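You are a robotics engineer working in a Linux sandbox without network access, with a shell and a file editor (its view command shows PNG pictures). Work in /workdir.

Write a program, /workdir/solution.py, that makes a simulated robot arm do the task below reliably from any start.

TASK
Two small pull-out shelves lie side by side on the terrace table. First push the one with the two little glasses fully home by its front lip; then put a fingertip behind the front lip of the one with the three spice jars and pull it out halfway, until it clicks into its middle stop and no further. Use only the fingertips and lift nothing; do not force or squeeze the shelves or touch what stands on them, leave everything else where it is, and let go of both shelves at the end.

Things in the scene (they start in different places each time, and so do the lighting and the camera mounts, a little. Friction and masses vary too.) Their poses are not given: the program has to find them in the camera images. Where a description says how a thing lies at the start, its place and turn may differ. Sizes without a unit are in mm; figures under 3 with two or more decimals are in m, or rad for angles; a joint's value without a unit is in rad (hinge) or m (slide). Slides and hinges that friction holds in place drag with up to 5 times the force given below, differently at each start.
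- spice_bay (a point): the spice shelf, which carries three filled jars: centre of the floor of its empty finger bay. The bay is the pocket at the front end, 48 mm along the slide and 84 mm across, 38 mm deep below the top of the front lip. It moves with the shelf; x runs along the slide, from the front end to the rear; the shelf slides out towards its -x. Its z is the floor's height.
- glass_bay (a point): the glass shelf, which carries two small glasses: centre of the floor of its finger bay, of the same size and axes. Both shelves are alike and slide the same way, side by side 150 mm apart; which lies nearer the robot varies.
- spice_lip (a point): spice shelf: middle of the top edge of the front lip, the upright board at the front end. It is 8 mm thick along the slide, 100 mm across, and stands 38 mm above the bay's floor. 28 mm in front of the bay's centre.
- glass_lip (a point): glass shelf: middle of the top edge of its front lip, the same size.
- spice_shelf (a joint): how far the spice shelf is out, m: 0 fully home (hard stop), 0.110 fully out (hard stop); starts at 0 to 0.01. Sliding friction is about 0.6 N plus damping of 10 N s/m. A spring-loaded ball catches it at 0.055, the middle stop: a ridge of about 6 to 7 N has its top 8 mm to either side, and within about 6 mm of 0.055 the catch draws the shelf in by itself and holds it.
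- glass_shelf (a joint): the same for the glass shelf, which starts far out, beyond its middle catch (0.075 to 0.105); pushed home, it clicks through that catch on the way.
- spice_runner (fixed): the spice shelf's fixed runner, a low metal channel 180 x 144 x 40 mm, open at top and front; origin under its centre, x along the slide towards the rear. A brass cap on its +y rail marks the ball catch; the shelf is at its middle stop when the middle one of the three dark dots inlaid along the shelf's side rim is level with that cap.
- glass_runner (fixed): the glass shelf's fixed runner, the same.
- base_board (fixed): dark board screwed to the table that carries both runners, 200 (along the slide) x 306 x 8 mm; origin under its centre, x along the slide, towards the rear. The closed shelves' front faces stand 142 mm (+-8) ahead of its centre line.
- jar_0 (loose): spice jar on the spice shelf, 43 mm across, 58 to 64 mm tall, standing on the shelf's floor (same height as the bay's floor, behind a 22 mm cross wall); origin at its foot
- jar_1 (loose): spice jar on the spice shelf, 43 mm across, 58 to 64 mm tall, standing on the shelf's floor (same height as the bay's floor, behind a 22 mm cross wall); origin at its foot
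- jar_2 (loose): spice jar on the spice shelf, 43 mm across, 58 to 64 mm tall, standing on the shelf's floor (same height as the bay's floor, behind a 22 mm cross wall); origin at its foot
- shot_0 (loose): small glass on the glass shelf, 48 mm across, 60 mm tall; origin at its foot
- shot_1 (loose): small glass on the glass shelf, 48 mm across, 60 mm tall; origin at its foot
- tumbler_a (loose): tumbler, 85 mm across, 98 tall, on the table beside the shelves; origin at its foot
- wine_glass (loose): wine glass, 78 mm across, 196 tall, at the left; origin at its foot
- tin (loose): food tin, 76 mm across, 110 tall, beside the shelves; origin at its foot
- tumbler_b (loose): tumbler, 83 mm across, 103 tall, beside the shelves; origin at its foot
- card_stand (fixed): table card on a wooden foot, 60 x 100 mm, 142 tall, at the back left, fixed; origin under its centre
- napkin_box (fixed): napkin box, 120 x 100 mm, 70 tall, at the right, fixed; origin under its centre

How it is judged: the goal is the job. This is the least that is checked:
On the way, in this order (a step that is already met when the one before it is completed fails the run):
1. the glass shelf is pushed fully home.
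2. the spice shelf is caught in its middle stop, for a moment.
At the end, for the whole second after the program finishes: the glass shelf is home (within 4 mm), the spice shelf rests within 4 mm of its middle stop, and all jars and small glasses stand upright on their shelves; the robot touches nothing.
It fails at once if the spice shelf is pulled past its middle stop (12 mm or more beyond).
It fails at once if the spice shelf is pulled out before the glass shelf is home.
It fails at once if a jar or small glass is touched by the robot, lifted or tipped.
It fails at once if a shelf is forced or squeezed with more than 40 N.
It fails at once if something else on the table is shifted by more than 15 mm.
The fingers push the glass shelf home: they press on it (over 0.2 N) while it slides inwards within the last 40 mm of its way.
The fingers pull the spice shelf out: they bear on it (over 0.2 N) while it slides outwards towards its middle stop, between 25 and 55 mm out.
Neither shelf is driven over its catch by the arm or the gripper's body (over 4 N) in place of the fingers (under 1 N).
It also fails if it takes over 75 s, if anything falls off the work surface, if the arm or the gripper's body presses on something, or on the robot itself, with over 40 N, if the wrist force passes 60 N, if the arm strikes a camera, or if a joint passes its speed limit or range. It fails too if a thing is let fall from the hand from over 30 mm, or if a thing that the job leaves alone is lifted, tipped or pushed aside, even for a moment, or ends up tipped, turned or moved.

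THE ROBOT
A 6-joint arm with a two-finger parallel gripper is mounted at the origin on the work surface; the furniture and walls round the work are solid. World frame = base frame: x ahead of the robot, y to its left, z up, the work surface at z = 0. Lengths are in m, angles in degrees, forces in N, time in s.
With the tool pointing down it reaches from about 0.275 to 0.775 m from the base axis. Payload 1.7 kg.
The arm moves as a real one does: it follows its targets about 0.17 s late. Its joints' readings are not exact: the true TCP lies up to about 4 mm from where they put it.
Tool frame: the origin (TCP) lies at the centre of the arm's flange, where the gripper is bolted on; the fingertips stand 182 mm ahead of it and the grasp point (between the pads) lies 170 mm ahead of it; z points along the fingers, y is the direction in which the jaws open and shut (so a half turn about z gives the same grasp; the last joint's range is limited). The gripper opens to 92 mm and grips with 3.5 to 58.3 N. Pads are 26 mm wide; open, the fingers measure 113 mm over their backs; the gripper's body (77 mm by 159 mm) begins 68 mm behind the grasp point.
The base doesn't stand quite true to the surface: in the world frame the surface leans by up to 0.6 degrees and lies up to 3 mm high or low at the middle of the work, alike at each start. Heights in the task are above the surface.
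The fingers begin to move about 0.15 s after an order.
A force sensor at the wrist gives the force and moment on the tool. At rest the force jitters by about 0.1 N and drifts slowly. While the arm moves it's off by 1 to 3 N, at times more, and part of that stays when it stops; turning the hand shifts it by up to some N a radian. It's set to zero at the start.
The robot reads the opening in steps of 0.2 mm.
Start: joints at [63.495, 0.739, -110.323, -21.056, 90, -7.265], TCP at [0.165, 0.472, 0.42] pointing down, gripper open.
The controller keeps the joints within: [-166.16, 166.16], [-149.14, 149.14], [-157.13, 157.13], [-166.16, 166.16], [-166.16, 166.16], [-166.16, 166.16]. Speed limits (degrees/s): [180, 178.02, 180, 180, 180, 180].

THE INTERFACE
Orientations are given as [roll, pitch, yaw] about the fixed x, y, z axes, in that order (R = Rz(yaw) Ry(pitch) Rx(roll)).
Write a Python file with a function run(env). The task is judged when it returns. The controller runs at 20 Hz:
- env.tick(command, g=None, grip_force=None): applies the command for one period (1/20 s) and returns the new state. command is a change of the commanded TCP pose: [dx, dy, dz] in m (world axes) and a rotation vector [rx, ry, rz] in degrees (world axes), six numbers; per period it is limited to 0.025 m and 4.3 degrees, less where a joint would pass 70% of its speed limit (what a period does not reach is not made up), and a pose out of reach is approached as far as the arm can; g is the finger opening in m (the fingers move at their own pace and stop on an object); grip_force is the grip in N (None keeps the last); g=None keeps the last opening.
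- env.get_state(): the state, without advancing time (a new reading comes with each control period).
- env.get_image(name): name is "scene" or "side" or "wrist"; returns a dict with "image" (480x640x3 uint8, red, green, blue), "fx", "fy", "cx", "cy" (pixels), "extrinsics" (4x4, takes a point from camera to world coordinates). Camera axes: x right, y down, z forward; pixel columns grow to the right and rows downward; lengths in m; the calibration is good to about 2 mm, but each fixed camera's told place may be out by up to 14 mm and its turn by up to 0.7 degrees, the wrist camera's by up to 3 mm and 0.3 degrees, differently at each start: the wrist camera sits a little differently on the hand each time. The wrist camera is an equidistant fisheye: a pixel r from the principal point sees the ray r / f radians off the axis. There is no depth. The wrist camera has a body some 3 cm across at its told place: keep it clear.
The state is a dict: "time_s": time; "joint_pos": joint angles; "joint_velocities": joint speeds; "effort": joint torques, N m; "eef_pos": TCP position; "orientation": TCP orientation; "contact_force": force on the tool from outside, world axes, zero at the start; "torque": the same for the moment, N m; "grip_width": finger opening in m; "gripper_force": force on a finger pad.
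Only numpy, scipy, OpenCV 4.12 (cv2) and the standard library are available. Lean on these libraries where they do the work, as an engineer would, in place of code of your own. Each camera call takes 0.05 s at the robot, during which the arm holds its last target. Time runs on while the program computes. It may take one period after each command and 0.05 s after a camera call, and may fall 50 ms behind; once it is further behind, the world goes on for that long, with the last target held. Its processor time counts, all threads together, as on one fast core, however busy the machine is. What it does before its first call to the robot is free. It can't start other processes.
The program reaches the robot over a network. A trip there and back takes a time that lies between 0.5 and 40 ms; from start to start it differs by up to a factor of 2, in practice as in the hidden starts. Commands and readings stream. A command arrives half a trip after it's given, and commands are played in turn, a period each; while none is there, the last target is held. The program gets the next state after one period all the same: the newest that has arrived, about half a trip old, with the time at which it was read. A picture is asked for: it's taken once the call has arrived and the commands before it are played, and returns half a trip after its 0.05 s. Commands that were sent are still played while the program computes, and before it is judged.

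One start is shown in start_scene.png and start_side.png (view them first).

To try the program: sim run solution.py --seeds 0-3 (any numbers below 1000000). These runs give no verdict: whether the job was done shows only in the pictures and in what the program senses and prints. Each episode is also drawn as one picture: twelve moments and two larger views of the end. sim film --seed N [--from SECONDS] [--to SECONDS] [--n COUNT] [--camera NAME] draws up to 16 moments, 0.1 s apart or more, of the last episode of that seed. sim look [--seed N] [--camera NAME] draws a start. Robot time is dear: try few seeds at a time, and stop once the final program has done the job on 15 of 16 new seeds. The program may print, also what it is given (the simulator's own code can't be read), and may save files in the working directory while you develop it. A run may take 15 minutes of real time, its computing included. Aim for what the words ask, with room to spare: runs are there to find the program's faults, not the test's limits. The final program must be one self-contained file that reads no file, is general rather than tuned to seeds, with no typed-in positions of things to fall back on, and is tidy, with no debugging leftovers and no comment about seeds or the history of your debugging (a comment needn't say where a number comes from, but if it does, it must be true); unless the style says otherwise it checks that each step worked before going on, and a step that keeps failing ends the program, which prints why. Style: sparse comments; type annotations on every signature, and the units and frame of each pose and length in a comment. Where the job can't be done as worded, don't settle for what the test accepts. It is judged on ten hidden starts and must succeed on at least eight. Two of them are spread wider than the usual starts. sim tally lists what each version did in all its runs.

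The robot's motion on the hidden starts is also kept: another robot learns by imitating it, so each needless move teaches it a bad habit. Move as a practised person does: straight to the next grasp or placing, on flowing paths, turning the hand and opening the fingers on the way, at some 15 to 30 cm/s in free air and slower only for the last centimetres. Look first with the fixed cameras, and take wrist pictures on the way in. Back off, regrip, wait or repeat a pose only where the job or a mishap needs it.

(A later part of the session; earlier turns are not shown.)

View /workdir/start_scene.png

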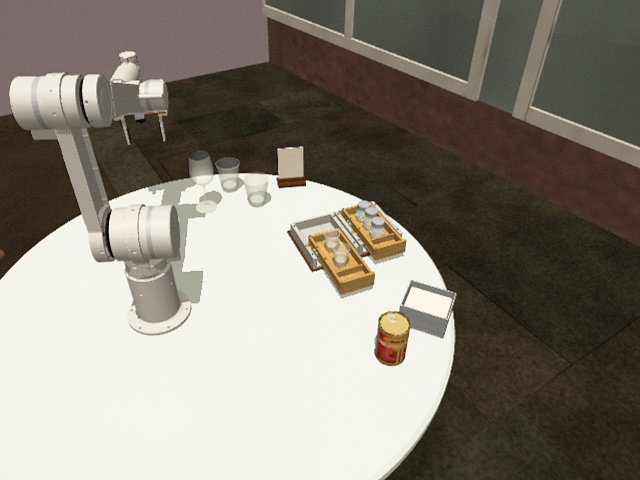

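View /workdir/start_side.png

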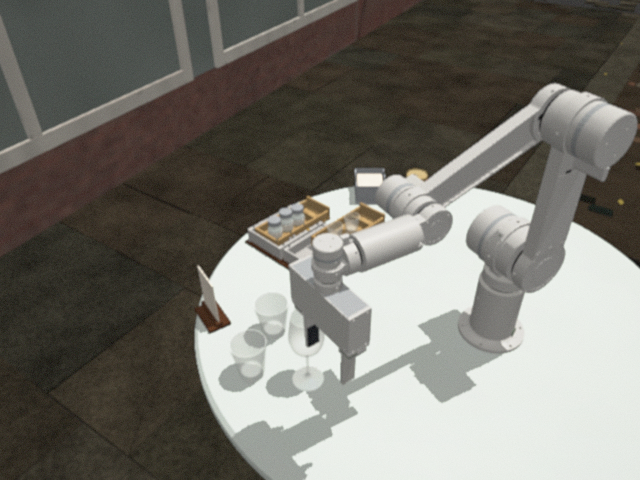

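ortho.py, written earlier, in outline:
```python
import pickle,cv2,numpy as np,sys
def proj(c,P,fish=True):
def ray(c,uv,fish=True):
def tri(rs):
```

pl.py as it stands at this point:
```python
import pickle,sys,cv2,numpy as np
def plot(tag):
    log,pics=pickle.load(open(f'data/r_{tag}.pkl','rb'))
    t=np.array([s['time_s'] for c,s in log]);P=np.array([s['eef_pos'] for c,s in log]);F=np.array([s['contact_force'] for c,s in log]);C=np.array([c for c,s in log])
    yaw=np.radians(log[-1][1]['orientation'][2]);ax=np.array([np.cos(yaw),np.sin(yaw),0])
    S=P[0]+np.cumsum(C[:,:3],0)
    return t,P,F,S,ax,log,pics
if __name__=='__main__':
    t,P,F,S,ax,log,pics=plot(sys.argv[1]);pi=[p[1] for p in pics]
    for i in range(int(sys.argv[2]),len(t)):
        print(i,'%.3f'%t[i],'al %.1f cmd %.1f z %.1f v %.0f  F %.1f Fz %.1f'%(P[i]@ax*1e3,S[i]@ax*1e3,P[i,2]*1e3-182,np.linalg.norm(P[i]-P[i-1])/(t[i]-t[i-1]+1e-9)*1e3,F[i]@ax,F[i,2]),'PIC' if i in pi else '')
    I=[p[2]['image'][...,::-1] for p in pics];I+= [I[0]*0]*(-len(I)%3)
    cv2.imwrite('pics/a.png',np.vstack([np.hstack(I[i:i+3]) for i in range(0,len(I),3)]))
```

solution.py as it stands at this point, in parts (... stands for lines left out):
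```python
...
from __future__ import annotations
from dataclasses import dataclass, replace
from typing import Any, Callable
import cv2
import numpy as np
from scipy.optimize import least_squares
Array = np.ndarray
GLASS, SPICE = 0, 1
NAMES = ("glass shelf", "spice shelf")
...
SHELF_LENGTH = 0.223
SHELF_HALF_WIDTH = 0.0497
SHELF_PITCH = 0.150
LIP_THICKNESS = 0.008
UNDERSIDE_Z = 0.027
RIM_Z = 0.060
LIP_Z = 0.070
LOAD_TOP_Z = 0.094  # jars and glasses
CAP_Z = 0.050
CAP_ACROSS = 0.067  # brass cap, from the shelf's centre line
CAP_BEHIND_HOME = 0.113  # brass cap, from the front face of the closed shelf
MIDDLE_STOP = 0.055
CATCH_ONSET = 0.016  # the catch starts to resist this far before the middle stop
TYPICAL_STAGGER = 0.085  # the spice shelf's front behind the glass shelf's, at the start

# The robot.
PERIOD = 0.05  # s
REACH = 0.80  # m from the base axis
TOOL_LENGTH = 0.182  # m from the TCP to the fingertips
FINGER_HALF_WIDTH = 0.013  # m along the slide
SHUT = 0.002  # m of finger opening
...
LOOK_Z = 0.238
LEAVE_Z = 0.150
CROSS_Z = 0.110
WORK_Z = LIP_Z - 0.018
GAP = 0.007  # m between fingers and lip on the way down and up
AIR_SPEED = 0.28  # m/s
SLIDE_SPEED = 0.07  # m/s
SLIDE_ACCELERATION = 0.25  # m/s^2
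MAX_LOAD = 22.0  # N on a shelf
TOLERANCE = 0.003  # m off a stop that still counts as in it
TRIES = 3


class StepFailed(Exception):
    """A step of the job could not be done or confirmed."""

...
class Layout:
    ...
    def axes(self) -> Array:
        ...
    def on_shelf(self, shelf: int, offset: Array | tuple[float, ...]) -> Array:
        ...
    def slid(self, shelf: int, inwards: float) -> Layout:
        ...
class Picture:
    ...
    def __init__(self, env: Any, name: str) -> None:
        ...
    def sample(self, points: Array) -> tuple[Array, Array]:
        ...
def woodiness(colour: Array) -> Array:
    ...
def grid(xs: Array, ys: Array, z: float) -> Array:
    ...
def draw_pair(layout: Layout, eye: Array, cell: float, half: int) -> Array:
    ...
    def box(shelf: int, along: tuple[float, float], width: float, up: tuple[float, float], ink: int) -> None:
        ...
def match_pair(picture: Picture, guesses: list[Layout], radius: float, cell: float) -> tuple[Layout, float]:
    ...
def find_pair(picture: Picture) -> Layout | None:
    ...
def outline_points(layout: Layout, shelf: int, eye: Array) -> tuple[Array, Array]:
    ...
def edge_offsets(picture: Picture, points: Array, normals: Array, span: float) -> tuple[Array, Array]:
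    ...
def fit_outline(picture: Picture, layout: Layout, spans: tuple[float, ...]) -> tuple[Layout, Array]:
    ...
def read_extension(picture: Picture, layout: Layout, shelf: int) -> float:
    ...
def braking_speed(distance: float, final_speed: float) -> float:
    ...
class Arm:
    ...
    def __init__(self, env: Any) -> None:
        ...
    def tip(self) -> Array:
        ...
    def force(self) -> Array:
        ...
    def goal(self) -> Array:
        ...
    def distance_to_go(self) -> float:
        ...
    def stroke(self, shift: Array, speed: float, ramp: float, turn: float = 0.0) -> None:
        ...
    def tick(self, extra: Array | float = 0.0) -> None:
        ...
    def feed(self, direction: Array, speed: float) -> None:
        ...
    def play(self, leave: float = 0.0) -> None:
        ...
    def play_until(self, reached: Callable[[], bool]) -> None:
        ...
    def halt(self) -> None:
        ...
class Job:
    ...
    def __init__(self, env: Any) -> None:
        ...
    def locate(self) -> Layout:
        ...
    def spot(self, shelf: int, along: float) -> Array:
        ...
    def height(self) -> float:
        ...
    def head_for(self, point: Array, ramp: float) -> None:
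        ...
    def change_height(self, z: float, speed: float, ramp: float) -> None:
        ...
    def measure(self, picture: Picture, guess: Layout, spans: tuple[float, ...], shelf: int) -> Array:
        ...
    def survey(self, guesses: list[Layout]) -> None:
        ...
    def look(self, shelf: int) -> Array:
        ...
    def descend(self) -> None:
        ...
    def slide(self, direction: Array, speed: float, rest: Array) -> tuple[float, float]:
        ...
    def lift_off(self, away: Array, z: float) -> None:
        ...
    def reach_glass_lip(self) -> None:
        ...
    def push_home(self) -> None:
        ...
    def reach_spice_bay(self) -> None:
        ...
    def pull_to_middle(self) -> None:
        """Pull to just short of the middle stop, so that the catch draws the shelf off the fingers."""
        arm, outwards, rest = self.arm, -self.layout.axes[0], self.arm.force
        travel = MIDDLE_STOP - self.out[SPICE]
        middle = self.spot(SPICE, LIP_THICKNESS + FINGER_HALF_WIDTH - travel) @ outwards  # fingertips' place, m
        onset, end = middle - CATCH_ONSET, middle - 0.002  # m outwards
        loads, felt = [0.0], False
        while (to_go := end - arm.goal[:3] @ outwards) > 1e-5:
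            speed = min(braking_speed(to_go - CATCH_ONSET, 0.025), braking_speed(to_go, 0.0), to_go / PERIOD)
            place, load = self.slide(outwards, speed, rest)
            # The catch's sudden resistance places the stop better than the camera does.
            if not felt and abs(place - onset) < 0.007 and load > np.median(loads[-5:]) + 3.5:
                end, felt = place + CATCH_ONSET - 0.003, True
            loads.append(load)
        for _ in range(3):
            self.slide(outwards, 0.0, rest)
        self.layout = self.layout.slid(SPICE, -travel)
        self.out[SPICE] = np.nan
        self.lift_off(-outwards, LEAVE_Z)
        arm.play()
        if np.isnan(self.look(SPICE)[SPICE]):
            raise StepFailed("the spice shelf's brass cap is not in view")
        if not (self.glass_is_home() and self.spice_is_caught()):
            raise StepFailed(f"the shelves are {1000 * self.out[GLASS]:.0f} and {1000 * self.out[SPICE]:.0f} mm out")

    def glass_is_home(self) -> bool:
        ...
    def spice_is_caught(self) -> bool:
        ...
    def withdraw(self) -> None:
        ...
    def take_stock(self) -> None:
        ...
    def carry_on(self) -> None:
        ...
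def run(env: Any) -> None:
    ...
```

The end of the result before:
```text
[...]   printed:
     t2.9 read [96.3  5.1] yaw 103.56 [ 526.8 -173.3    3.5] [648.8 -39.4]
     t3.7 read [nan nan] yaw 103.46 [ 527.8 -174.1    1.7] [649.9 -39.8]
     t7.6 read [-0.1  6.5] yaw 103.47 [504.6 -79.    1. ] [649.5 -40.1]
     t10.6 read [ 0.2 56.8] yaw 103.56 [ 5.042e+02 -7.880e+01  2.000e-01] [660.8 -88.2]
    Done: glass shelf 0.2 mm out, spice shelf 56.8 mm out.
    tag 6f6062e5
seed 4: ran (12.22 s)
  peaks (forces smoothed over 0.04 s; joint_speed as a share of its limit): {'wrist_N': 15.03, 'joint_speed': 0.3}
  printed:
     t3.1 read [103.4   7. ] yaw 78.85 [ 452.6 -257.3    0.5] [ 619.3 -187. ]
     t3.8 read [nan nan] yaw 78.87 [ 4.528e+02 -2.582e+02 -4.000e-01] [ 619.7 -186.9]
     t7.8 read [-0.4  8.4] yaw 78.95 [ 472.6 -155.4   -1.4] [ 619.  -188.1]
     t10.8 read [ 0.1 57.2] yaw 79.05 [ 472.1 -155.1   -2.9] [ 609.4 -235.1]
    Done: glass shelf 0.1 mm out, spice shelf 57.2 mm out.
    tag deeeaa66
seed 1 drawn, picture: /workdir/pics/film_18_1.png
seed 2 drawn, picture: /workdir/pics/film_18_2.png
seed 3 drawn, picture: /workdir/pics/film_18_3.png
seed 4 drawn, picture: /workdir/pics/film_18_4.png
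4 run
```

```bash
cd /workdir; cat > f.py <<'E'
import sys
from pl import *
ims=[]
for tag in sys.argv[1:]:
    t,P,F,S,ax,log,pics=plot(tag);a=pics[3][1];b=pics[4][1]
    al=P@ax*1e3;m=np.argmin(al[a+15:b])+a+15
    print(tag,' '.join('%.1f:%.1f'%(al[i]-al[m],F[i]@ax-F[a]@ax) for i in range(m-20,m+4)))
    h=np.argmax(al[pics[2][1]:a-10])+pics[2][1]
    print('   home',' '.join('%.1f:%.1f'%(al[i]-al[h],F[i]@ax-F[a]@ax) for i in range(h-14,h+5)))
    ims.append(pics[4][2]['image'][...,::-1])
ims+=[ims[0]*0]*(len(ims)%2)
cv2.imwrite('pics/a.png',np.vstack([np.hstack(ims[i:i+2]) for i in range(0,len(ims),2)]))
E
python3 f.py d047fa25 0b714adb 6f6062e5 deeeaa66
```

View /workdir/pics/a.png

```text
d047fa25 32.9:3.4 29.0:3.6 25.3:3.2 22.1:2.8 19.4:2.5 17.3:2.8 15.6:2.9 14.2:4.2 13.4:9.2 12.6:8.4 11.4:7.6 10.0:6.2 8.5:4.9 7.0:4.0 5.4:3.0 3.7:1.0 2.1:0.4 0.8:0.2 0.2:0.1 0.0:0.3 0.0:0.3 0.0:0.3 0.1:-0.0 1.0:0.3
   home -6.4:-2.2 -5.7:-2.0 -5.0:-2.1 -4.4:-1.8 -3.8:-2.0 -3.1:-2.0 -2.5:-1.9 -1.8:-1.8 -1.2:-2.1 -0.6:-4.9 -0.3:-8.1 -0.1:-10.5 -0.0:-11.9 -0.0:-11.1 0.0:-10.8 -0.0:-9.8 -0.3:-1.9 -0.9:0.9 -2.0:0.7
0b714adb 33.1:3.1 29.2:2.8 25.5:2.8 22.0:2.1 19.0:2.2 16.6:2.2 14.6:2.3 13.1:7.4 12.4:8.6 11.5:7.7 10.4:6.2 9.0:5.3 7.5:4.3 5.9:3.1 4.3:2.0 2.7:0.7 1.3:0.3 0.5:-0.0 0.1:0.1 0.0:0.4 0.0:0.3 0.1:-0.2 0.8:0.0 2.2:0.2
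   home -6.2:-2.8 -5.6:-3.1 -5.0:-2.9 -4.3:-2.7 -3.7:-2.7 -3.1:-2.7 -2.5:-2.6 -1.9:-2.7 -1.3:-2.8 -0.8:-6.6 -0.5:-8.7 -0.3:-10.8 -0.0:-12.7 -0.0:-12.2 0.0:-12.2 -0.1:-8.1 -0.5:-3.2 -1.3:0.5 -2.4:0.7
6f6062e5 28.6:1.1 25.1:1.7 22.0:1.1 19.4:0.9 17.3:1.0 15.6:1.1 14.2:0.9 13.0:7.3 12.3:7.2 11.4:6.1 10.1:4.8 8.7:3.4 7.2:2.7 5.6:1.5 4.0:0.2 2.4:-0.2 1.2:-0.2 0.4:-0.2 0.0:-0.2 0.0:-0.0 0.0:-0.1 0.0:0.0 0.5:-0.2 1.7:-0.3
   home -6.6:-1.3 -5.6:-1.4 -4.9:-1.3 -4.2:-1.4 -3.6:-1.2 -3.0:-1.4 -2.3:-1.3 -1.7:-1.4 -1.1:-1.5 -0.7:-5.5 -0.4:-8.5 -0.2:-10.9 -0.0:-12.9 -0.0:-12.2 0.0:-12.1 -0.0:-11.9 -0.3:-3.6 -0.9:0.1 -1.9:0.3
deeeaa66 27.5:0.5 24.1:-0.3 21.1:-0.2 18.8:-0.3 17.0:-0.1 15.5:-0.1 14.2:-0.2 13.1:5.6 12.5:6.2 11.7:5.1 10.6:4.1 9.2:3.0 7.6:1.6 5.9:0.1 4.2:-1.1 2.5:-1.6 1.2:-1.6 0.4:-1.4 0.0:-1.1 0.0:-1.0 0.0:-1.0 0.0:-1.2 0.6:-1.4 1.8:-1.1
   home -7.4:-2.5 -6.0:-2.9 -5.0:-3.0 -4.3:-2.9 -3.6:-2.9 -3.0:-2.7 -2.4:-2.7 -1.7:-2.8 -1.1:-3.0 -0.7:-6.0 -0.4:-8.9 -0.2:-10.8 -0.0:-12.5 -0.0:-12.2 0.0:-12.2 -0.0:-9.8 -0.4:-3.6 -1.1:-1.1 -2.2:-1.5
```

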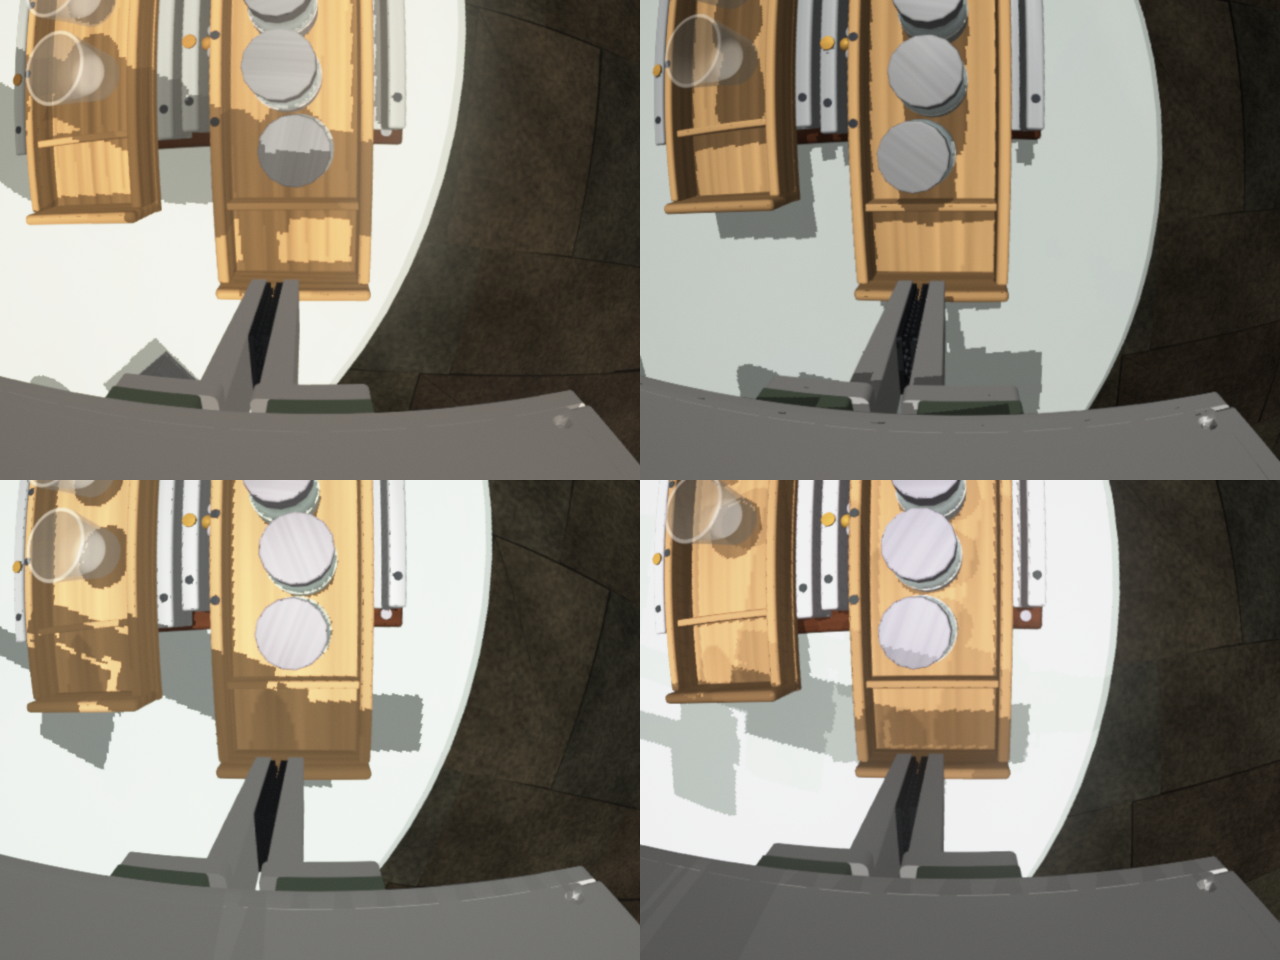

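```bash
cd /workdir; cat > cal2.py <<'E'
import pickle,sys,glob,numpy as np,cv2
import solution as S
from scipy.optimize import least_squares
from scipy.sparse import lil_matrix
np.set_printoptions(precision=2,suppress=True,linewidth=200)
class F:
    def __init__(s,d):s.d=d
    def get_image(s,n):return s.d
def replay(tag):
    log,pics=pickle.load(open(f'data/r_{tag}.pkl','rb'))
    P=[S.Picture(F(d),n) for n,_,d in pics];L=S.find_pair(P[0]);L,sc=S.match_pair(P[1],[L],.056,.004);out=[];e=None
    for k in range(1,5):
        if k==3:L=L.slid(0,e0)
        if k==4:L=L.slid(1,-(.055-e[1]))
        L,seen=S.fit_outline(P[k],L,(.016,.006,.003) if k==1 else (.01,.003));e=np.array([S.read_extension(P[k],L,s) for s in(0,1)])
        if k==1:e0=e[0]
        out.append((P[k],L,e,seen,sc))
    return out
def dot(p,L,s,al):
    a=np.arange(-.006,.0061,.00025);g=S.grid(al+a,.047+a,S.RIM_Z);c,v=p.sample(L.on_shelf(s,g))
    if not v.all():return None
    r=cv2.GaussianBlur(c[...,0].astype(np.float32),(0,0),3);m=(r<r.min()+.35*(np.median(r)-r.min()))
    n,lab,st,ce=cv2.connectedComponentsWithStats(m.astype(np.uint8));i=lab.flat[r.argmin()]
    if not(100<st[i,4]<520) or abs(st[i,2]-st[i,3])>5:return None
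    return L.on_shelf(s,(al+a[0]+ce[i,0]*.00025,.047+a[0]+ce[i,1]*.00025,S.RIM_Z))
if __name__=='__main__':
  tags=sys.argv[1:];obs=[];x0=[]
  for r,tag in enumerate(tags):
    R=replay(tag);L=R[2][1]
    x0+=[*L.on_shelf(0,(0,0,0))[:2],L.yaw,0,R[0][2][0],L.front[1]-L.front[0]+R[2][2][1],R[2][2][1],.055]+[0]*12
    side=L.across[1]-L.across[0]
    for k,(p,M,e,seen,_) in enumerate(R):
        for s in (0,1):
            Q,N=S.outline_points(M,s,p.position);W=N@M.axes[:2];off,f=S.edge_offsets(p,Q,W,.003)
            for q,n,w,a in zip(Q[f],N[f],W[f],off[f]):
                bot=q[2]-M.origin[2]<.04
                obs.append((r,k,s,side*s,{(-1,0):0,(1,0):1,(0,1):2,(0,-1):3}[tuple(n)],bot,0,1,*(q+a*w),*p.position))
            if np.isfinite(e[s]):obs.append((r,k,s,side*s,4,0,0,3,*M.on_shelf(s,(e[s]+S.CAP_BEHIND_HOME,S.CAP_ACROSS,S.CAP_Z)),*p.position))
            for j in (0,1):
                q=dot(p,M,s,.112+.055*j)
                if q is not None:obs+= [(r,k,s,side*s,5,0,j,3,*q,*p.position),(r,k,s,side*s,6,0,j,3,*q,*p.position)]
  O=np.array(obs,float);r,k,s,ty,bot=(O[:,i].astype(int) for i in(0,1,2,4,5))
  names='wt wb zt zb zl Ln zc capb zd dotb doty'.split();G=len(names)
  def res(x):
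    wt,wb,zt,zb,zl,Ln,zc,capb,zd,dotb,doty=x[:G];X=x[G:].reshape(-1,20);Y=X[r];sh=X[:,8:].reshape(-1,4,3)[r,k]
    z=np.select([ty==4,ty>4,bot==1,ty==0],[zc,zd,zb,zl],zt)+Y[:,3]
    q,e=O[:,8:11]+sh,O[:,11:]+sh;g=(e+(q-e)*((z-e[:,2])/(q[:,2]-e[:,2]))[:,None])[:,:2]-Y[:,:2]
    c,sn=np.cos(Y[:,2]),np.sin(Y[:,2]);a=g[:,0]*c+g[:,1]*sn-Y[:,5]*s;b=-g[:,0]*sn+g[:,1]*c-O[:,3]
    ext=np.where(s==0,Y[:,4]*(k<2),np.where(k<3,Y[:,6],Y[:,7]));w=np.where(bot,wb,wt)
    R=np.select([ty==i for i in range(7)],[a+ext,a+ext-Ln,b-w,-b-w,a-capb,a+ext-dotb-.055*O[:,6],b-doty])*O[:,7]
    return np.r_[R,X[:,8:].ravel()*.4,X[:,3]*.15]*1e3
  o=least_squares(res,np.r_[.0497,.0497,.06,.027,.066,.223,.05,.113,.06,.113,.047,x0],loss='soft_l1',f_scale=.4,x_scale=1e-3)
  print(dict(zip(names,(o.x[:G]*1e3).round(2).tolist())));print(o.x[G:].reshape(-1,20)[:,3:]*1e3);print(np.median(abs(o.fun)),(ty==5).sum())
E
python3 cal2.py d047fa25 0b714adb 6f6062e5 deeeaa66 f12444e8
```

```text
{'wt': 49.44, 'wb': 49.71, 'zt': 61.03, 'zb': 27.6, 'zl': 68.58, 'Ln': 223.82, 'zc': 57.37, 'capb': 110.82, 'zd': 61.21, 'dotb': 112.12, 'doty': 46.48}
[[  1.17  84.52   4.23   8.57  55.74   0.2   -0.53  -1.09  -0.39   0.04  -0.63  -0.08   0.3    0.37   0.25   0.14   1.19]
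 [ -0.24  87.91  -4.69   7.55  56.91  -0.17   0.27  -1.25  -0.59   0.2   -0.58   0.24  -0.02   0.44   0.49  -0.5    2.3 ]
 [  0.8   97.69  10.59   6.56  55.68   0.18  -0.19  -0.76  -0.55   0.38  -0.46   0.01  -0.06   0.27   0.3   -0.11   0.87]
 [ -1.52 104.96   4.72   8.28  55.94  -0.53  -0.18  -0.37  -0.35   0.    -0.87   0.25   0.14   0.35   0.66   0.04   1.67]
 [ -0.28  97.13  -3.76   1.12  55.73   0.43  -0.51  -0.05  -0.58   0.63  -0.55  -0.05   0.11   0.18   0.16  -0.19   0.43]]
0.17608433598358075 35
```

```bash
cd /workdir; sed -i 's/^SHELF_LENGTH = .*/SHELF_LENGTH = 0.224/; s/^SHELF_HALF_WIDTH = .*/SHELF_HALF_WIDTH = 0.0495/; s/^UNDERSIDE_Z = .*/UNDERSIDE_Z = 0.028/; s/^RIM_Z = .*/RIM_Z = 0.061/; s/^LIP_Z = .*/LIP_Z = 0.072/; s/^LOAD_TOP_Z = 0.094/LOAD_TOP_Z = 0.096/; s/^CAP_Z = .*/CAP_Z = 0.053/; s/^CAP_BEHIND_HOME = 0.113/CAP_BEHIND_HOME = 0.1122/' solution.py
cat > rp.py <<'E'
from cal2 import *
for tag in sys.argv[1:]:
    R=replay(tag);print(tag,'%.2f'%R[0][4],*[(e*1e3).round(1) for p,L,e,_,_ in R],'dz',np.array([L.origin[2]*1e3 for _,L,*_ in R]))
E
python3 rp.py d047fa25 0b714adb 6f6062e5 deeeaa66 f12444e8; python3 pl.py 0b714adb 38 | awk '{print $1,$2,$4,$6,$8,$10,$12,$15}' | sed -n '1,45p;80,135p'
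```

```text
d047fa25 0.89 [83.7  7.5] [nan nan] [-0.2  8.5] [-0.2 56.2] dz [ 2.47  1.82  0.61 -0.19]
0b714adb 0.89 [86.5  6.1] [nan nan] [-0.6  7.4] [-0.2 57.2] dz [ 1.51  0.09 -0.87 -2.73]
6f6062e5 0.88 [97.1  5.6] [nan nan] [-0.1  6.4] [ 0.1 56.3] dz [ 1.86  1.23  0.32 -0.42]
deeeaa66 0.88 [104.    7.4] [nan nan] [-0.4  8.3] [ 0.  56.7] dz [-0.97 -0.8  -2.06 -3.52]
f12444e8 0.85 [96.5  0.1] [nan nan] [-0.   0.9] [ 0.1 55.9] dz [-0.03  0.21 -0.72 -1.09]
38 2.025 133.0 81.4 238.0 275 0.6 
39 2.075 120.9 69.2 237.8 276 0.1 
40 2.125 108.9 57.1 237.9 277 0.4 
41 2.175 96.8 44.9 238.0 278 0.9 
42 2.225 84.8 32.8 238.1 278 0.8 
43 2.275 72.7 20.7 238.2 278 -0.0 
44 2.325 60.7 8.5 238.2 278 0.4 
45 2.375 48.6 -3.6 238.3 278 0.1 
46 2.425 36.6 -15.8 238.3 278 0.9 
47 2.475 24.5 -27.9 238.4 278 -0.2 
48 2.625 -10.1 -40.0 238.4 266 -1.3 PIC
49 2.675 -17.6 -51.7 237.9 174 -0.3 
50 2.725 -23.7 -63.1 237.6 138 1.1 
51 2.775 -30.8 -73.8 237.9 160 1.5 
52 2.825 -39.5 -83.5 238.5 199 0.3 
53 2.875 -49.3 -91.7 238.8 227 0.6 
54 2.925 -59.5 -98.3 238.4 238 0.8 
55 2.975 -69.4 -103.0 237.1 235 -0.5 
56 3.025 -78.7 -106.1 234.7 221 -0.6 
57 3.075 -86.8 -107.8 230.9 204 -0.4 
58 3.125 -93.5 -108.4 225.7 188 -0.5 
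59 3.175 -98.7 -108.6 219.6 174 -0.7 
60 3.225 -102.5 -108.6 212.7 166 -0.8 
61 3.275 -105.1 -108.6 204.2 180 -0.2 
62 3.325 -106.5 -108.6 194.5 199 -0.6 
63 3.375 -107.3 -108.6 184.0 210 -0.4 
64 3.517 -108.1 -108.6 154.2 210 0.8 PIC
65 3.567 -108.1 -108.8 145.8 168 0.7 
66 3.617 -108.1 -109.0 140.3 111 -0.4 
67 3.667 -108.3 -109.2 135.5 97 -0.6 
68 3.717 -108.4 -109.2 128.8 134 -0.5 
69 3.767 -108.6 -109.2 119.8 181 0.6 
70 3.817 -108.7 -109.2 109.3 211 0.5 
71 3.867 -108.8 -109.2 98.4 217 -0.0 
72 3.917 -108.8 -109.2 88.2 205 0.6 
73 3.967 -108.9 -109.2 79.1 181 0.4 
74 4.017 -108.9 -108.6 71.6 151 0.3 
75 4.067 -108.9 -107.3 65.7 118 -0.0 
76 4.117 -108.9 -105.5 61.4 85 -0.2 
77 4.167 -108.9 -103.0 58.6 56 0.1 
78 4.217 -108.9 -99.8 57.0 33 0.3 
79 4.267 -108.4 -96.3 56.1 20 -0.2 
80 4.317 -106.9 -92.8 55.6 32 -0.1 
81 4.367 -104.4 -89.3 55.2 51 -0.1 
82 4.417 -101.3 -85.8 54.9 63 -7.5 
117 6.167 -14.5 -12.0 53.1 12 -3.0 
118 6.217 -13.9 -11.4 53.2 12 -3.1 
119 6.267 -13.4 -10.8 53.2 10 -7.0 
120 6.317 -13.1 -10.2 53.2 6 -9.1 
121 6.367 -12.9 -13.1 53.3 5 -11.1 
122 6.417 -12.7 -14.3 53.3 4 -13.0 
123 6.467 -12.7 -16.6 53.3 1 -12.6 
124 6.517 -12.6 -19.0 53.4 1 -12.6 
125 6.567 -12.7 -20.1 53.4 2 -8.4 
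126 6.617 -13.2 -20.1 53.7 10 -3.6 
127 6.667 -14.0 -20.1 54.5 23 0.1 
128 6.717 -15.1 -20.1 55.6 31 0.3 
129 6.767 -16.2 -19.7 57.4 44 0.3 
130 6.817 -17.0 -18.9 61.5 82 0.4 
131 6.867 -17.4 -17.4 67.8 127 0.2 
132 6.917 -17.6 -15.3 75.9 163 -0.0 
133 6.967 -18.0 -12.7 84.8 185 -0.1 
134 7.017 -18.0 -9.8 93.7 195 -0.1 
135 7.067 -17.2 -6.8 101.4 199 0.1 
136 7.117 -15.6 -3.9 107.9 210 0.4 
137 7.167 -13.4 -0.9 112.8 224 0.1 
138 7.217 -11.0 2.0 115.4 232 0.2 
139 7.267 -8.3 5.0 116.3 241 -0.7 
140 7.408 -0.6 7.8 116.0 243 -0.3 PIC
141 7.458 1.3 10.2 115.8 172 -0.1 
142 7.508 2.9 12.0 115.4 128 -0.0 
143 7.558 4.7 13.2 115.1 140 0.0 
144 7.608 6.7 14.0 115.4 168 -0.2 
145 7.658 8.5 14.3 115.8 178 0.0 
146 7.708 10.0 14.4 115.7 159 -0.0 
147 7.758 11.2 14.4 114.3 126 0.2 
148 7.808 12.1 14.4 111.0 105 -0.1 
149 7.858 12.7 14.4 106.2 108 -0.3 
150 7.908 13.1 14.4 100.5 116 -0.4 
151 7.958 13.3 14.4 94.4 123 0.0 
152 8.008 13.3 14.4 88.3 124 0.2 
153 8.058 13.3 14.4 81.9 129 0.3 
154 8.108 13.3 13.8 75.3 132 0.2 
155 8.158 13.4 12.5 69.1 124 -0.2 
156 8.208 13.4 10.6 63.7 109 0.0 
157 8.258 13.4 8.1 59.4 85 0.2 
158 8.308 13.4 5.0 56.7 55 0.4 
159 8.358 13.4 1.5 55.2 29 0.5 
160 8.408 12.6 -2.0 54.7 20 0.6 
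161 8.458 10.4 -5.5 54.5 43 0.3 
162 8.508 7.5 -9.0 54.4 58 2.4 
163 8.558 4.1 -12.5 54.3 68 2.7 
164 8.608 0.3 -16.0 54.2 75 2.5 
165 8.658 -3.6 -19.0 54.0 78 2.7 
166 8.708 -7.4 -21.4 53.7 78 2.5 
167 8.758 -11.2 -23.0 53.4 75 2.4 
168 8.808 -14.6 -24.2 53.1 70 1.7 
169 8.858 -17.6 -25.5 52.8 60 1.9 
170 8.908 -20.1 -26.7 52.5 49 1.9 
171 8.958 -22.0 -28.0 52.4 39 1.9 
172 9.008 -23.5 -29.2 52.2 30 7.1
```

```bash
cd /workdir; python3 - <<'E'
s=open('solution.py').read()
s=s.replace("""        self.lift_off(-outwards, LEAVE_Z)
        arm.play()
""","""        self.lift_off(-outwards, LEAVE_Z)
        arm.play_until(lambda: self.height() > LEAVE_Z - 0.003)
""")
s=s.replace("TOLERANCE = 0.003 ","TOLERANCE = 0.0035 ")
open('solution.py','w').write(s)
E
cat > t6.py <<'E'
exec(open('gap.py').read().split('ims=[]')[0])
r=[]
for k,d in al[12:]:
    L=find_pair(Picture(F(d),'scene'));g=L.on_shelf(0,(0,0,0));r.append((k,np.degrees(L.yaw),np.hypot(*g[:2]),g[1],L.across[0]))
r=np.array(r)
for c in (1,2,3):o=r[r[:,c].argsort()];print(o[[0,1,-2,-1]])
E
python3 t6.py
```

```text
[[141.      68.       0.4648  -0.1747   0.075 ]
 [114.      72.       0.5973  -0.2336  -0.075 ]
 [106.     116.       0.7263  -0.0578  -0.075 ]
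 [113.     122.       0.5205  -0.1024   0.075 ]]
[[158.      72.       0.4224  -0.1053   0.075 ]
 [102.      78.       0.4368  -0.1419   0.075 ]
 [106.     116.       0.7263  -0.0578  -0.075 ]
 [124.     114.       0.7263   0.0214  -0.075 ]]
[[153.     108.       0.621   -0.2916   0.075 ]
 [130.      88.       0.6164  -0.2835  -0.075 ]
 [106.     116.       0.7263  -0.0578  -0.075 ]
 [124.     114.       0.7263   0.0214  -0.075 ]]
```

```bash
cd /workdir; cat solution.py harness.txt > dev.py; sim run dev.py --seeds 103,106,113,141,147,153 2>&1 | tee log2.txt
```

```text
seed 103: ran (12.52 s)
  peaks (forces smoothed over 0.04 s; joint_speed as a share of its limit): {'wrist_N': 13.44, 'joint_speed': 0.33}
  printed:
     t3.5 read [84.6  8.7] yaw 97.67 [ 6.554e+02 -2.833e+02  6.000e-01] [ 496.3 -226.3]
     t4.3 read [nan nan] yaw 97.69 [ 655.5 -283.3   -0.8] [ 496.4 -226.2]
     t8.0 read [1.  9.4] yaw 97.78 [ 6.440e+02 -2.006e+02 -1.000e-01] [ 496.2 -227.2]
     t11.1 read [-0.1 54.5] yaw 97.82 [ 643.9 -200.3    1.5] [ 502.5 -272.7]
    Done: glass shelf -0.1 mm out, spice shelf 54.5 mm out.
    tag 6fbef811
seed 106: ran (20.87 s, 0.07 s of it while the program computed)
  peaks (forces smoothed over 0.04 s; joint_speed as a share of its limit): {'wrist_N': 11.79, 'joint_speed': 0.36}
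  printed:
     t3.1 read [84.4  1.4] yaw 116.82 [ 7.011e+02 -8.390e+01  3.000e-01] [525.2 -68.6]
     t3.8 read [13.1  nan] yaw 116.84 [ 7.016e+02 -8.380e+01  4.000e-01] [525.9 -68.8]
     t6.5 read [72.3  1.3] yaw 116.98 [ 6.964e+02 -7.390e+01  3.000e-01] [525.9 -69.5]
    Try 1 failed: the glass shelf is not home.
     t8.6 read [70.7  0.9] yaw 116.85 [695.  -72.1   0.9] [525.1 -68.6]
     t8.7 read [70.7  0.8] yaw 116.86 [695.  -72.1   0.8] [525.1 -68.6]
     t10.0 read [1.3 nan] yaw 116.85 [ 6.954e+02 -7.180e+01  2.000e-01] [525.7 -68.7]
     t12.4 read [72.3  1.2] yaw 116.97 [ 6.964e+02 -7.390e+01  3.000e-01] [525.9 -69.6]
    Try 2 failed: the glass shelf is not home.
     t14.5 read [70.7  0.7] yaw 116.84 [695.  -72.1   0.9] [525.1 -68.6]
     t14.7 read [70.7  0.9] yaw 116.85 [695.  -72.1   0.9] [525.2 -68.6]
     t15.9 read [1.4 nan] yaw 116.86 [ 6.955e+02 -7.190e+01  2.000e-01] [525.7 -68.7]
     t18.4 read [72.3  1.2] yaw 116.98 [ 6.964e+02 -7.390e+01  3.000e-01] [525.9 -69.5]
    Try 3 failed: the glass shelf is not home.
    Stopped after 3 failed tries.
    tag a90ce0c5
seed 113: ran (11.47 s)
  peaks (forces smoothed over 0.04 s; joint_speed as a share of its limit): {'wrist_N': 19.89, 'joint_speed': 0.33}
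  printed:
     t2.6 read [83.2  1.4] yaw 118.16 [ 5.254e+02 -9.180e+01 -1.000e-01] [621.9  45.6]
     t3.4 read [nan nan] yaw 118.24 [ 5.252e+02 -9.210e+01  1.000e-01] [621.6  45.3]
     t6.6 read [-0.5  2. ] yaw 118.24 [484.9 -18.6  -1.8] [621.2  44.7]
     t10.1 read [-0.2 56.5] yaw 118.22 [484.4 -18.2  -3.6] [646.3  -2.5]
    Done: glass shelf -0.2 mm out, spice shelf 56.5 mm out.
    tag c039f945
seed 141: ran (11.92 s)
  peaks (forces smoothed over 0.04 s; joint_speed as a share of its limit): {'wrist_N': 12.91, 'joint_speed': 0.3}
  printed:
     t2.8 read [92.5  7.6] yaw 66.50 [ 410.1 -188.5    3.3] [ 581.8 -169.8]
     t3.5 read [nan nan] yaw 66.68 [ 411.2 -189.4    3.2] [ 582.6 -170.6]
     t7.3 read [-0.6  8.9] yaw 66.65 [ 447.6 -102.9    1.7] [ 581.8 -170.6]
     t10.5 read [-0.2 56.5] yaw 66.60 [ 447.5 -102.8    0.6] [ 562.9 -213.7]
    Done: glass shelf -0.2 mm out, spice shelf 56.5 mm out.
    tag 36ee232f
seed 147: ran (21.22 s)
  peaks (forces smoothed over 0.04 s; joint_speed as a share of its limit): {'wrist_N': 8.51, 'joint_speed': 0.29}
  printed:
     t3.3 read [77.1 -0.8] yaw 76.00 [ 591.  -251.8   -1.7] [ 465.7 -134.5]
     t4.1 read [6.6 nan] yaw 75.98 [ 590.7 -252.4   -3.4] [ 465.3 -135.2]
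     t6.6 read [72.  -0.7] yaw 75.91 [ 592.  -247.5   -2.3] [ 465.4 -135.5]
    Try 1 failed: the glass shelf is not home.
     t8.8 read [70.7 -0.6] yaw 75.90 [ 592.2 -245.3   -1.8] [ 465.4 -134.4]
     t8.9 read [70.6 -0.7] yaw 75.89 [ 592.1 -245.3   -1.7] [ 465.3 -134.4]
     t10.2 read [1.1 nan] yaw 75.98 [ 592.2 -246.1   -3.4] [ 465.3 -135.2]
     t12.7 read [72.  -0.7] yaw 75.91 [ 592.  -247.5   -2.3] [ 465.4 -135.5]
    Try 2 failed: the glass shelf is not home.
     t14.8 read [70.7 -0.6] yaw 75.91 [ 592.2 -245.4   -1.8] [ 465.4 -134.4]
     t15.0 read [70.6 -0.7] yaw 75.89 [ 592.1 -245.3   -1.8] [ 465.4 -134.3]
     t16.2 read [1.2 nan] yaw 75.98 [ 592.2 -246.2   -3.4] [ 465.3 -135.2]
     t18.6 read [72.  -0.7] yaw 75.90 [ 592.  -247.5   -2.3] [ 465.4 -135.5]
    Try 3 failed: the glass shelf is not home.
    Stopped after 3 failed tries.
    tag 004e36d2
seed 153: ran (12.12 s)
  peaks (forces smoothed over 0.04 s; joint_speed as a share of its limit): {'wrist_N': 20.03, 'joint_speed': 0.3}
  printed:
     t3.2 read [86.4  8.3] yaw 105.45 [ 551.4 -267.     2.8] [ 672.9 -143.4]
     t4.0 read [nan nan] yaw 105.46 [ 551.6 -266.8    2.1] [ 673.1 -143.5]
     t7.5 read [-0.3  9. ] yaw 105.27 [ 5.279e+02 -1.834e+02  4.000e-01] [ 672.6 -143.9]
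     t10.7 read [-0.3 56.1] yaw 105.21 [ 5.276e+02 -1.829e+02 -5.000e-01] [ 684.7 -189. ]
    Done: glass shelf -0.3 mm out, spice shelf 56.1 mm out.
    tag ba2d7882
seed 103 drawn, picture: /workdir/pics/film_24_103.png
seed 106 drawn, picture: /workdir/pics/film_24_106.png
seed 113 drawn, picture: /workdir/pics/film_24_113.png
seed 141 drawn, picture: /workdir/pics/film_24_141.png
seed 147 drawn, picture: /workdir/pics/film_24_147.png
seed 153 drawn, picture: /workdir/pics/film_24_153.png
6 run
```

```bash
cd /workdir; cat > t7.py <<'E'
from cal2 import *
from ortho import proj
rows=[]
for tag in ('a90ce0c5','004e36d2'):
    log,pics=pickle.load(open(f'data/r_{tag}.pkl','rb'))
    P=[S.Picture(F(d),n) for n,_,d in pics];L=S.find_pair(P[0]);L,sc=S.match_pair(P[1],[L],.056,.004);row=[]
    for k in (1,2,3):
        L,_=S.fit_outline(P[k],L,(.016,.006,.003));im=pics[k][2]['image'][...,::-1].copy()
        for s in (0,1):
            for u,v in proj(pics[k][2],L.on_shelf(s,S.grid(np.arange(.092,.242,.01),np.array([S.CAP_ACROSS]),S.CAP_Z))[0]):cv2.circle(im,(int(u),int(v)),1,(255,0,0),-1)
        row.append(im)
    rows.append(np.hstack(row))
cv2.imwrite('pics/a.png',np.vstack(rows))
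E
python3 t7.py
```

View /workdir/pics/a.png

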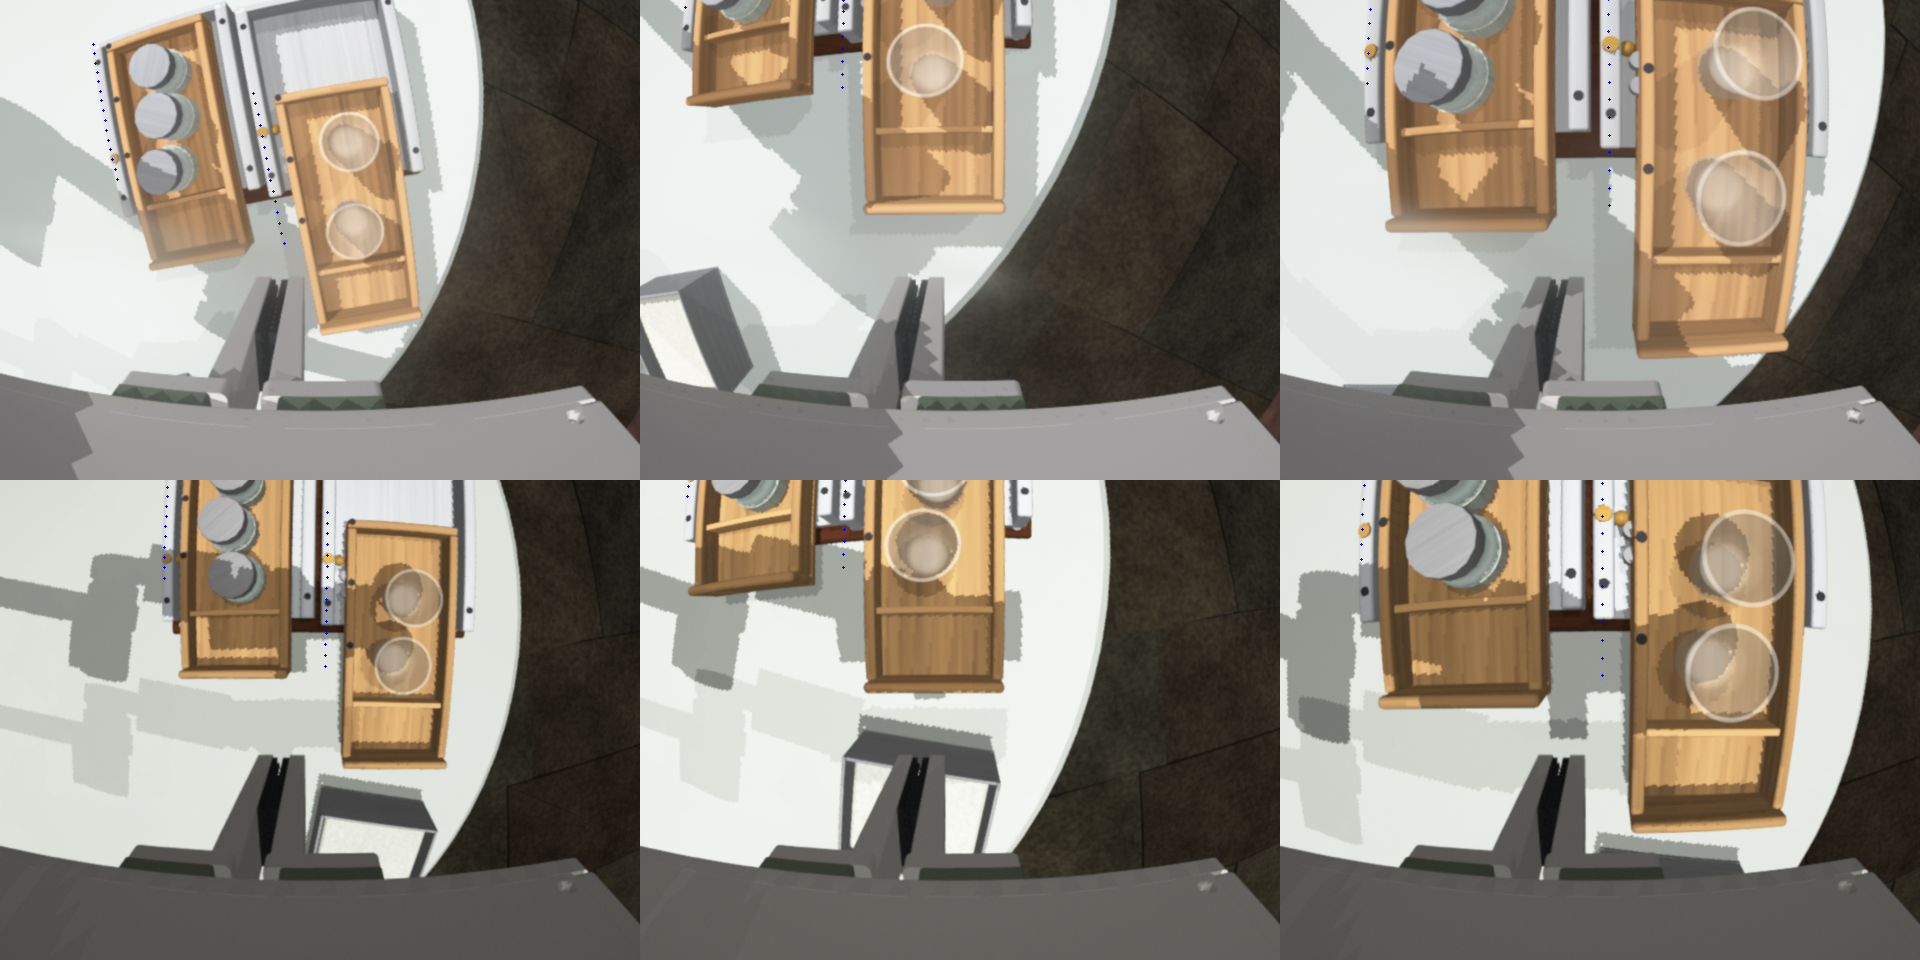

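```bash
cd /workdir; cat > t8.py <<'E'
from cal2 import *
tags=[f[7:15] for f in sorted(glob.glob('data/r_*.pkl'))]
for tag in tags:
    log,pics=pickle.load(open(f'data/r_{tag}.pkl','rb'))
    P=[S.Picture(F(d),n) for n,_,d in pics];L=S.find_pair(P[0]);L,sc=S.match_pair(P[1],[L],.056,.004)
    if len(pics)>5:
        R=[]
        for k in (1,2,3):L,_=S.fit_outline(P[k],L,(.016,.006,.003));R.append((P[k],L))
    else:R=replay(tag)
    o=[]
    for p,L,*_ in R:
        for s in (0,1):
            along=np.arange(.092,.242,.0005);c,v=p.sample(L.on_shelf(s,S.grid(along,S.CAP_ACROSS+np.linspace(-.003,.003,7),S.CAP_Z)))
            r,g,b=np.moveaxis(c,-1,0);y=(((g-b)-.5*(r-g))/(g+.15)*v).mean(0);br=np.convolve(y,np.ones(15)/15,'same');n=abs(along-along[br.argmax()])<.008
            o.append('%.2f/%.2f'%(br.max(),br[~n].max()))
    print(tag,*o)
E
python3 t8.py; for t in c039f945 ba2d7882; do python3 - $t <<'E'
import sys
from pl import *
np.set_printoptions(precision=1,suppress=True)
t,P,F,S,ax,log,pics=plot(sys.argv[1]);i=np.linalg.norm(F,axis=1).argmax();ac=np.array([-ax[1],ax[0],0])
for j in range(i-9,i+5):print(j,'%.1f %.1f'%(P[j]@ax*1e3,S[j]@ax*1e3),np.array([F[j]@ax,F[j]@ac,F[j,2]]))
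print()
E
done
```

```text
004e36d2 0.27/0.02 0.20/0.00 0.04/0.02 0.00/0.00 0.30/0.02 0.26/0.00
0b714adb 0.24/0.00 0.24/0.00 0.01/0.00 0.00/0.00 0.23/0.00 0.30/0.00 0.23/0.00 0.27/0.00
36ee232f 0.24/0.01 0.24/0.00 0.01/0.01 0.00/0.00 0.24/0.00 0.26/0.00 0.24/0.00 0.26/0.01
6f6062e5 0.23/0.01 0.24/0.00 0.00/0.00 0.00/0.00 0.25/0.00 0.28/0.00 0.27/0.01 0.29/0.02
6fbef811 0.27/0.02 0.23/0.01 0.03/0.03 0.00/0.00 0.28/0.01 0.23/0.00 0.30/0.01 0.22/0.03
a90ce0c5 0.23/0.01 0.22/-0.00 0.02/0.02 0.00/0.00 0.27/0.02 0.26/0.00
ba2d7882 0.20/0.01 0.20/0.00 0.03/0.03 0.00/0.00 0.20/0.00 0.24/0.00 0.26/0.00 0.26/0.01
c039f945 0.26/0.01 0.29/0.00 0.00/0.00 0.00/0.00 0.27/0.00 0.35/0.00 0.27/0.00 0.31/0.01
d047fa25 0.11/0.01 0.18/0.01 0.02/0.02 0.00/0.00 0.17/0.03 0.20/0.02 0.17/0.04 0.22/0.04
deeeaa66 0.30/0.05 0.28/0.01 0.01/0.00 0.00/0.00 0.28/0.01 0.33/0.01 0.29/0.01 0.33/0.01
f12444e8 0.25/0.00 0.25/0.00 0.00/0.00 0.00/0.00 0.26/0.00 0.29/0.00 0.25/0.00 0.27/0.01
101 -273.4 -263.7 [-1.8  2.3 -2.1]
102 -270.3 -263.1 [-1.8  2.6 -2.2]
103 -267.8 -262.5 [-1.6  2.4 -1.7]
104 -265.9 -261.9 [-1.7  2.5 -1.7]
105 -264.5 -261.3 [-1.6  2.6 -1.8]
106 -263.6 -260.7 [-1.5  2.8 -1.3]
107 -262.8 -260.1 [-1.5  2.9 -1.2]
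108 -262.5 -259.5 [-8.8 -1.1 -8.9]
109 -262.2 -262.5 [-12.3  -2.9 -11.4]
110 -262.1 -263.6 [-14.4  -4.6 -13.5]
111 -262.1 -266.0 [-12.7  -2.  -11.5]
112 -262.1 -268.3 [-12.7  -2.1 -11.7]
113 -262.1 -269.5 [-9.8  0.7 -9.6]
114 -262.4 -269.5 [-1.4  2.7 -0.7]

117 -335.5 -331.6 [-0.7 -0.3 -1.4]
118 -334.2 -331.0 [-0.6 -0.  -1.4]
119 -333.3 -330.4 [-0.6 -0.1 -1.5]
120 -332.5 -329.8 [-0.3 -0.1 -1.1]
121 -331.9 -329.2 [-0.4 -0.2 -0.9]
122 -331.3 -328.6 [-0.5 -0.2 -1. ]
123 -330.6 -328.0 [-1.5 -1.  -1.5]
124 -330.3 -327.4 [-7.8 -4.5 -7.6]
125 -330.1 -330.3 [-11.1  -6.6 -10.3]
126 -329.9 -331.5 [-13.6  -8.7 -12.9]
127 -329.9 -333.8 [-13.   -7.8 -12.5]
128 -329.9 -336.1 [-13.1  -7.8 -12.6]
129 -330.0 -337.3 [-8.6 -2.6 -9.7]
130 -330.3 -337.3 [-0.8  1.2 -2.2]
```

```bash
cd /workdir; cat > t9.py <<'E'
from cal2 import *
from ortho import proj
ims=[]
for tag in ('d047fa25','ba2d7882','6f6062e5'):
    p,L,e,*_=replay(tag)[0];im=p.shot['image'];ims.append(im[...,::-1])
    for s in (0,1):
        u,v=proj(p.shot,L.on_shelf(s,(e[s]+S.CAP_BEHIND_HOME,S.CAP_ACROSS,S.CAP_Z))).round().astype(int);print(p.white,im[v,u-5:u+6:2].tolist())
cv2.imwrite('pics/a.png',np.hstack(ims))
E
python3 t9.py
```

View /workdir/pics/a.png

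```text
[211. 212. 199.] [[127, 125, 114], [112, 93, 68], [118, 88, 53], [118, 89, 53], [119, 88, 53], [120, 89, 53]]
[211. 212. 199.] [[123, 110, 91], [177, 129, 68], [185, 135, 72], [182, 132, 68], [180, 131, 68], [174, 127, 70]]
[209. 215. 207.] [[196, 198, 187], [205, 169, 104], [215, 170, 90], [215, 170, 88], [214, 170, 89], [208, 164, 87]]
[209. 215. 207.] [[94, 87, 78], [115, 87, 45], [120, 91, 45], [118, 90, 44], [117, 89, 45], [114, 87, 45]]
[202. 209. 202.] [[196, 202, 194], [175, 148, 100], [201, 157, 74], [208, 165, 79], [211, 167, 78], [213, 169, 80]]
[202. 209. 202.] [[130, 127, 118], [174, 135, 68], [191, 148, 69], [183, 142, 67], [178, 137, 65], [166, 129, 62]]
```

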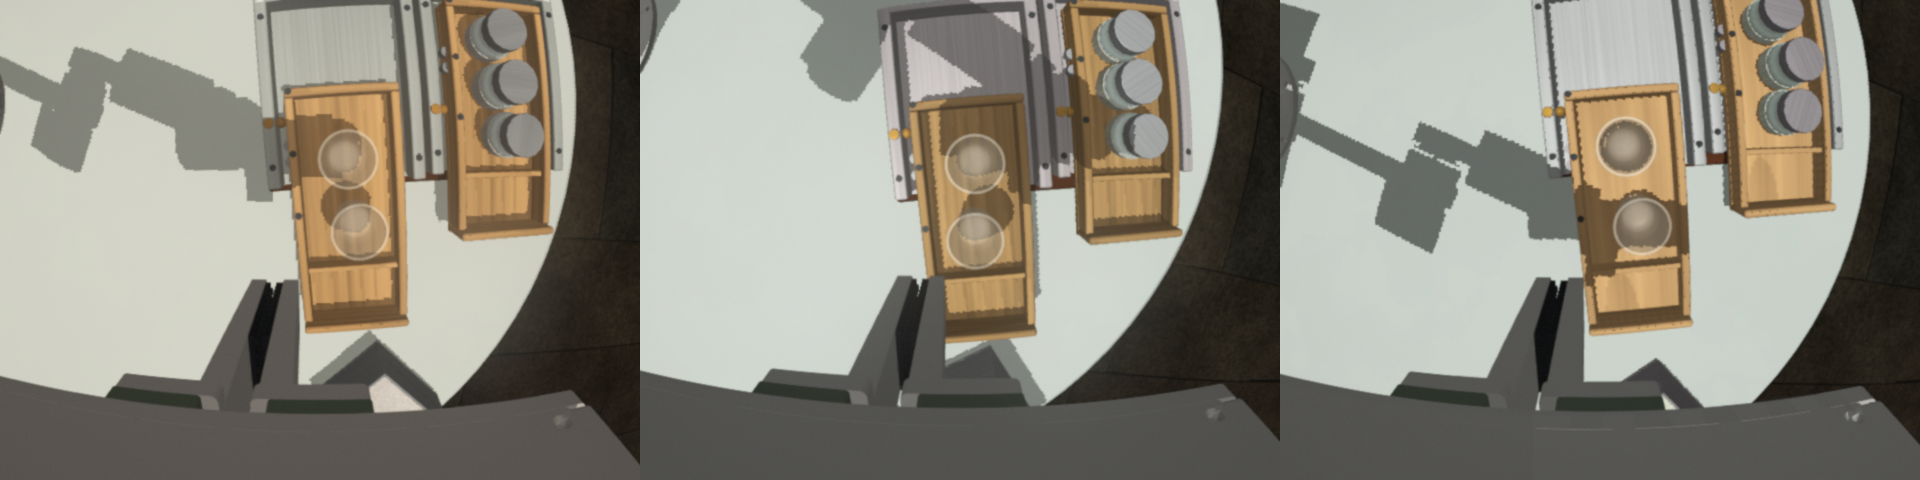

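```bash
cd /workdir; sed -i 's/y=(((g-b)-.5\*(r-g))\/(g+.15)\*v)/y=((r-b)\/(r+.15)*(g>.66*r)*(g>.2)*v)/' t8.py; python3 t8.py
```

```text
004e36d2 0.49/0.03 0.44/0.00 0.04/0.04 0.01/0.00 0.51/0.02 0.49/0.00
0b714adb 0.51/0.04 0.52/0.03 0.01/0.00 0.00/0.00 0.49/0.02 0.53/0.02 0.49/0.03 0.54/0.02
36ee232f 0.50/0.05 0.51/0.02 0.04/0.02 0.00/0.00 0.50/0.02 0.53/0.01 0.50/0.03 0.52/0.03
6f6062e5 0.46/0.03 0.49/0.03 0.03/0.00 0.00/0.00 0.49/0.03 0.52/0.03 0.48/0.03 0.50/0.06
6fbef811 0.42/0.28 0.35/0.01 0.33/0.21 0.00/0.00 0.45/0.04 0.40/0.00 0.47/0.03 0.39/0.01
a90ce0c5 0.45/0.04 0.42/0.02 0.03/0.02 0.00/0.00 0.50/0.16 0.48/0.02
ba2d7882 0.43/0.05 0.46/0.06 0.04/0.03 0.00/0.00 0.41/0.05 0.48/0.06 0.46/0.05 0.49/0.28
c039f945 0.46/0.03 0.50/0.05 0.01/0.01 0.00/0.00 0.48/0.03 0.48/0.04 0.46/0.02 0.50/0.05
d047fa25 0.35/0.05 0.46/0.05 0.04/0.02 0.00/0.00 0.45/0.05 0.48/0.05 0.44/0.06 0.50/0.09
deeeaa66 0.49/0.15 0.51/0.03 0.02/0.01 0.00/0.00 0.49/0.03 0.51/0.02 0.48/0.03 0.51/0.06
f12444e8 0.50/0.05 0.50/0.05 0.01/0.00 0.00/0.00 0.50/0.05 0.53/0.05 0.49/0.06 0.51/0.06
```

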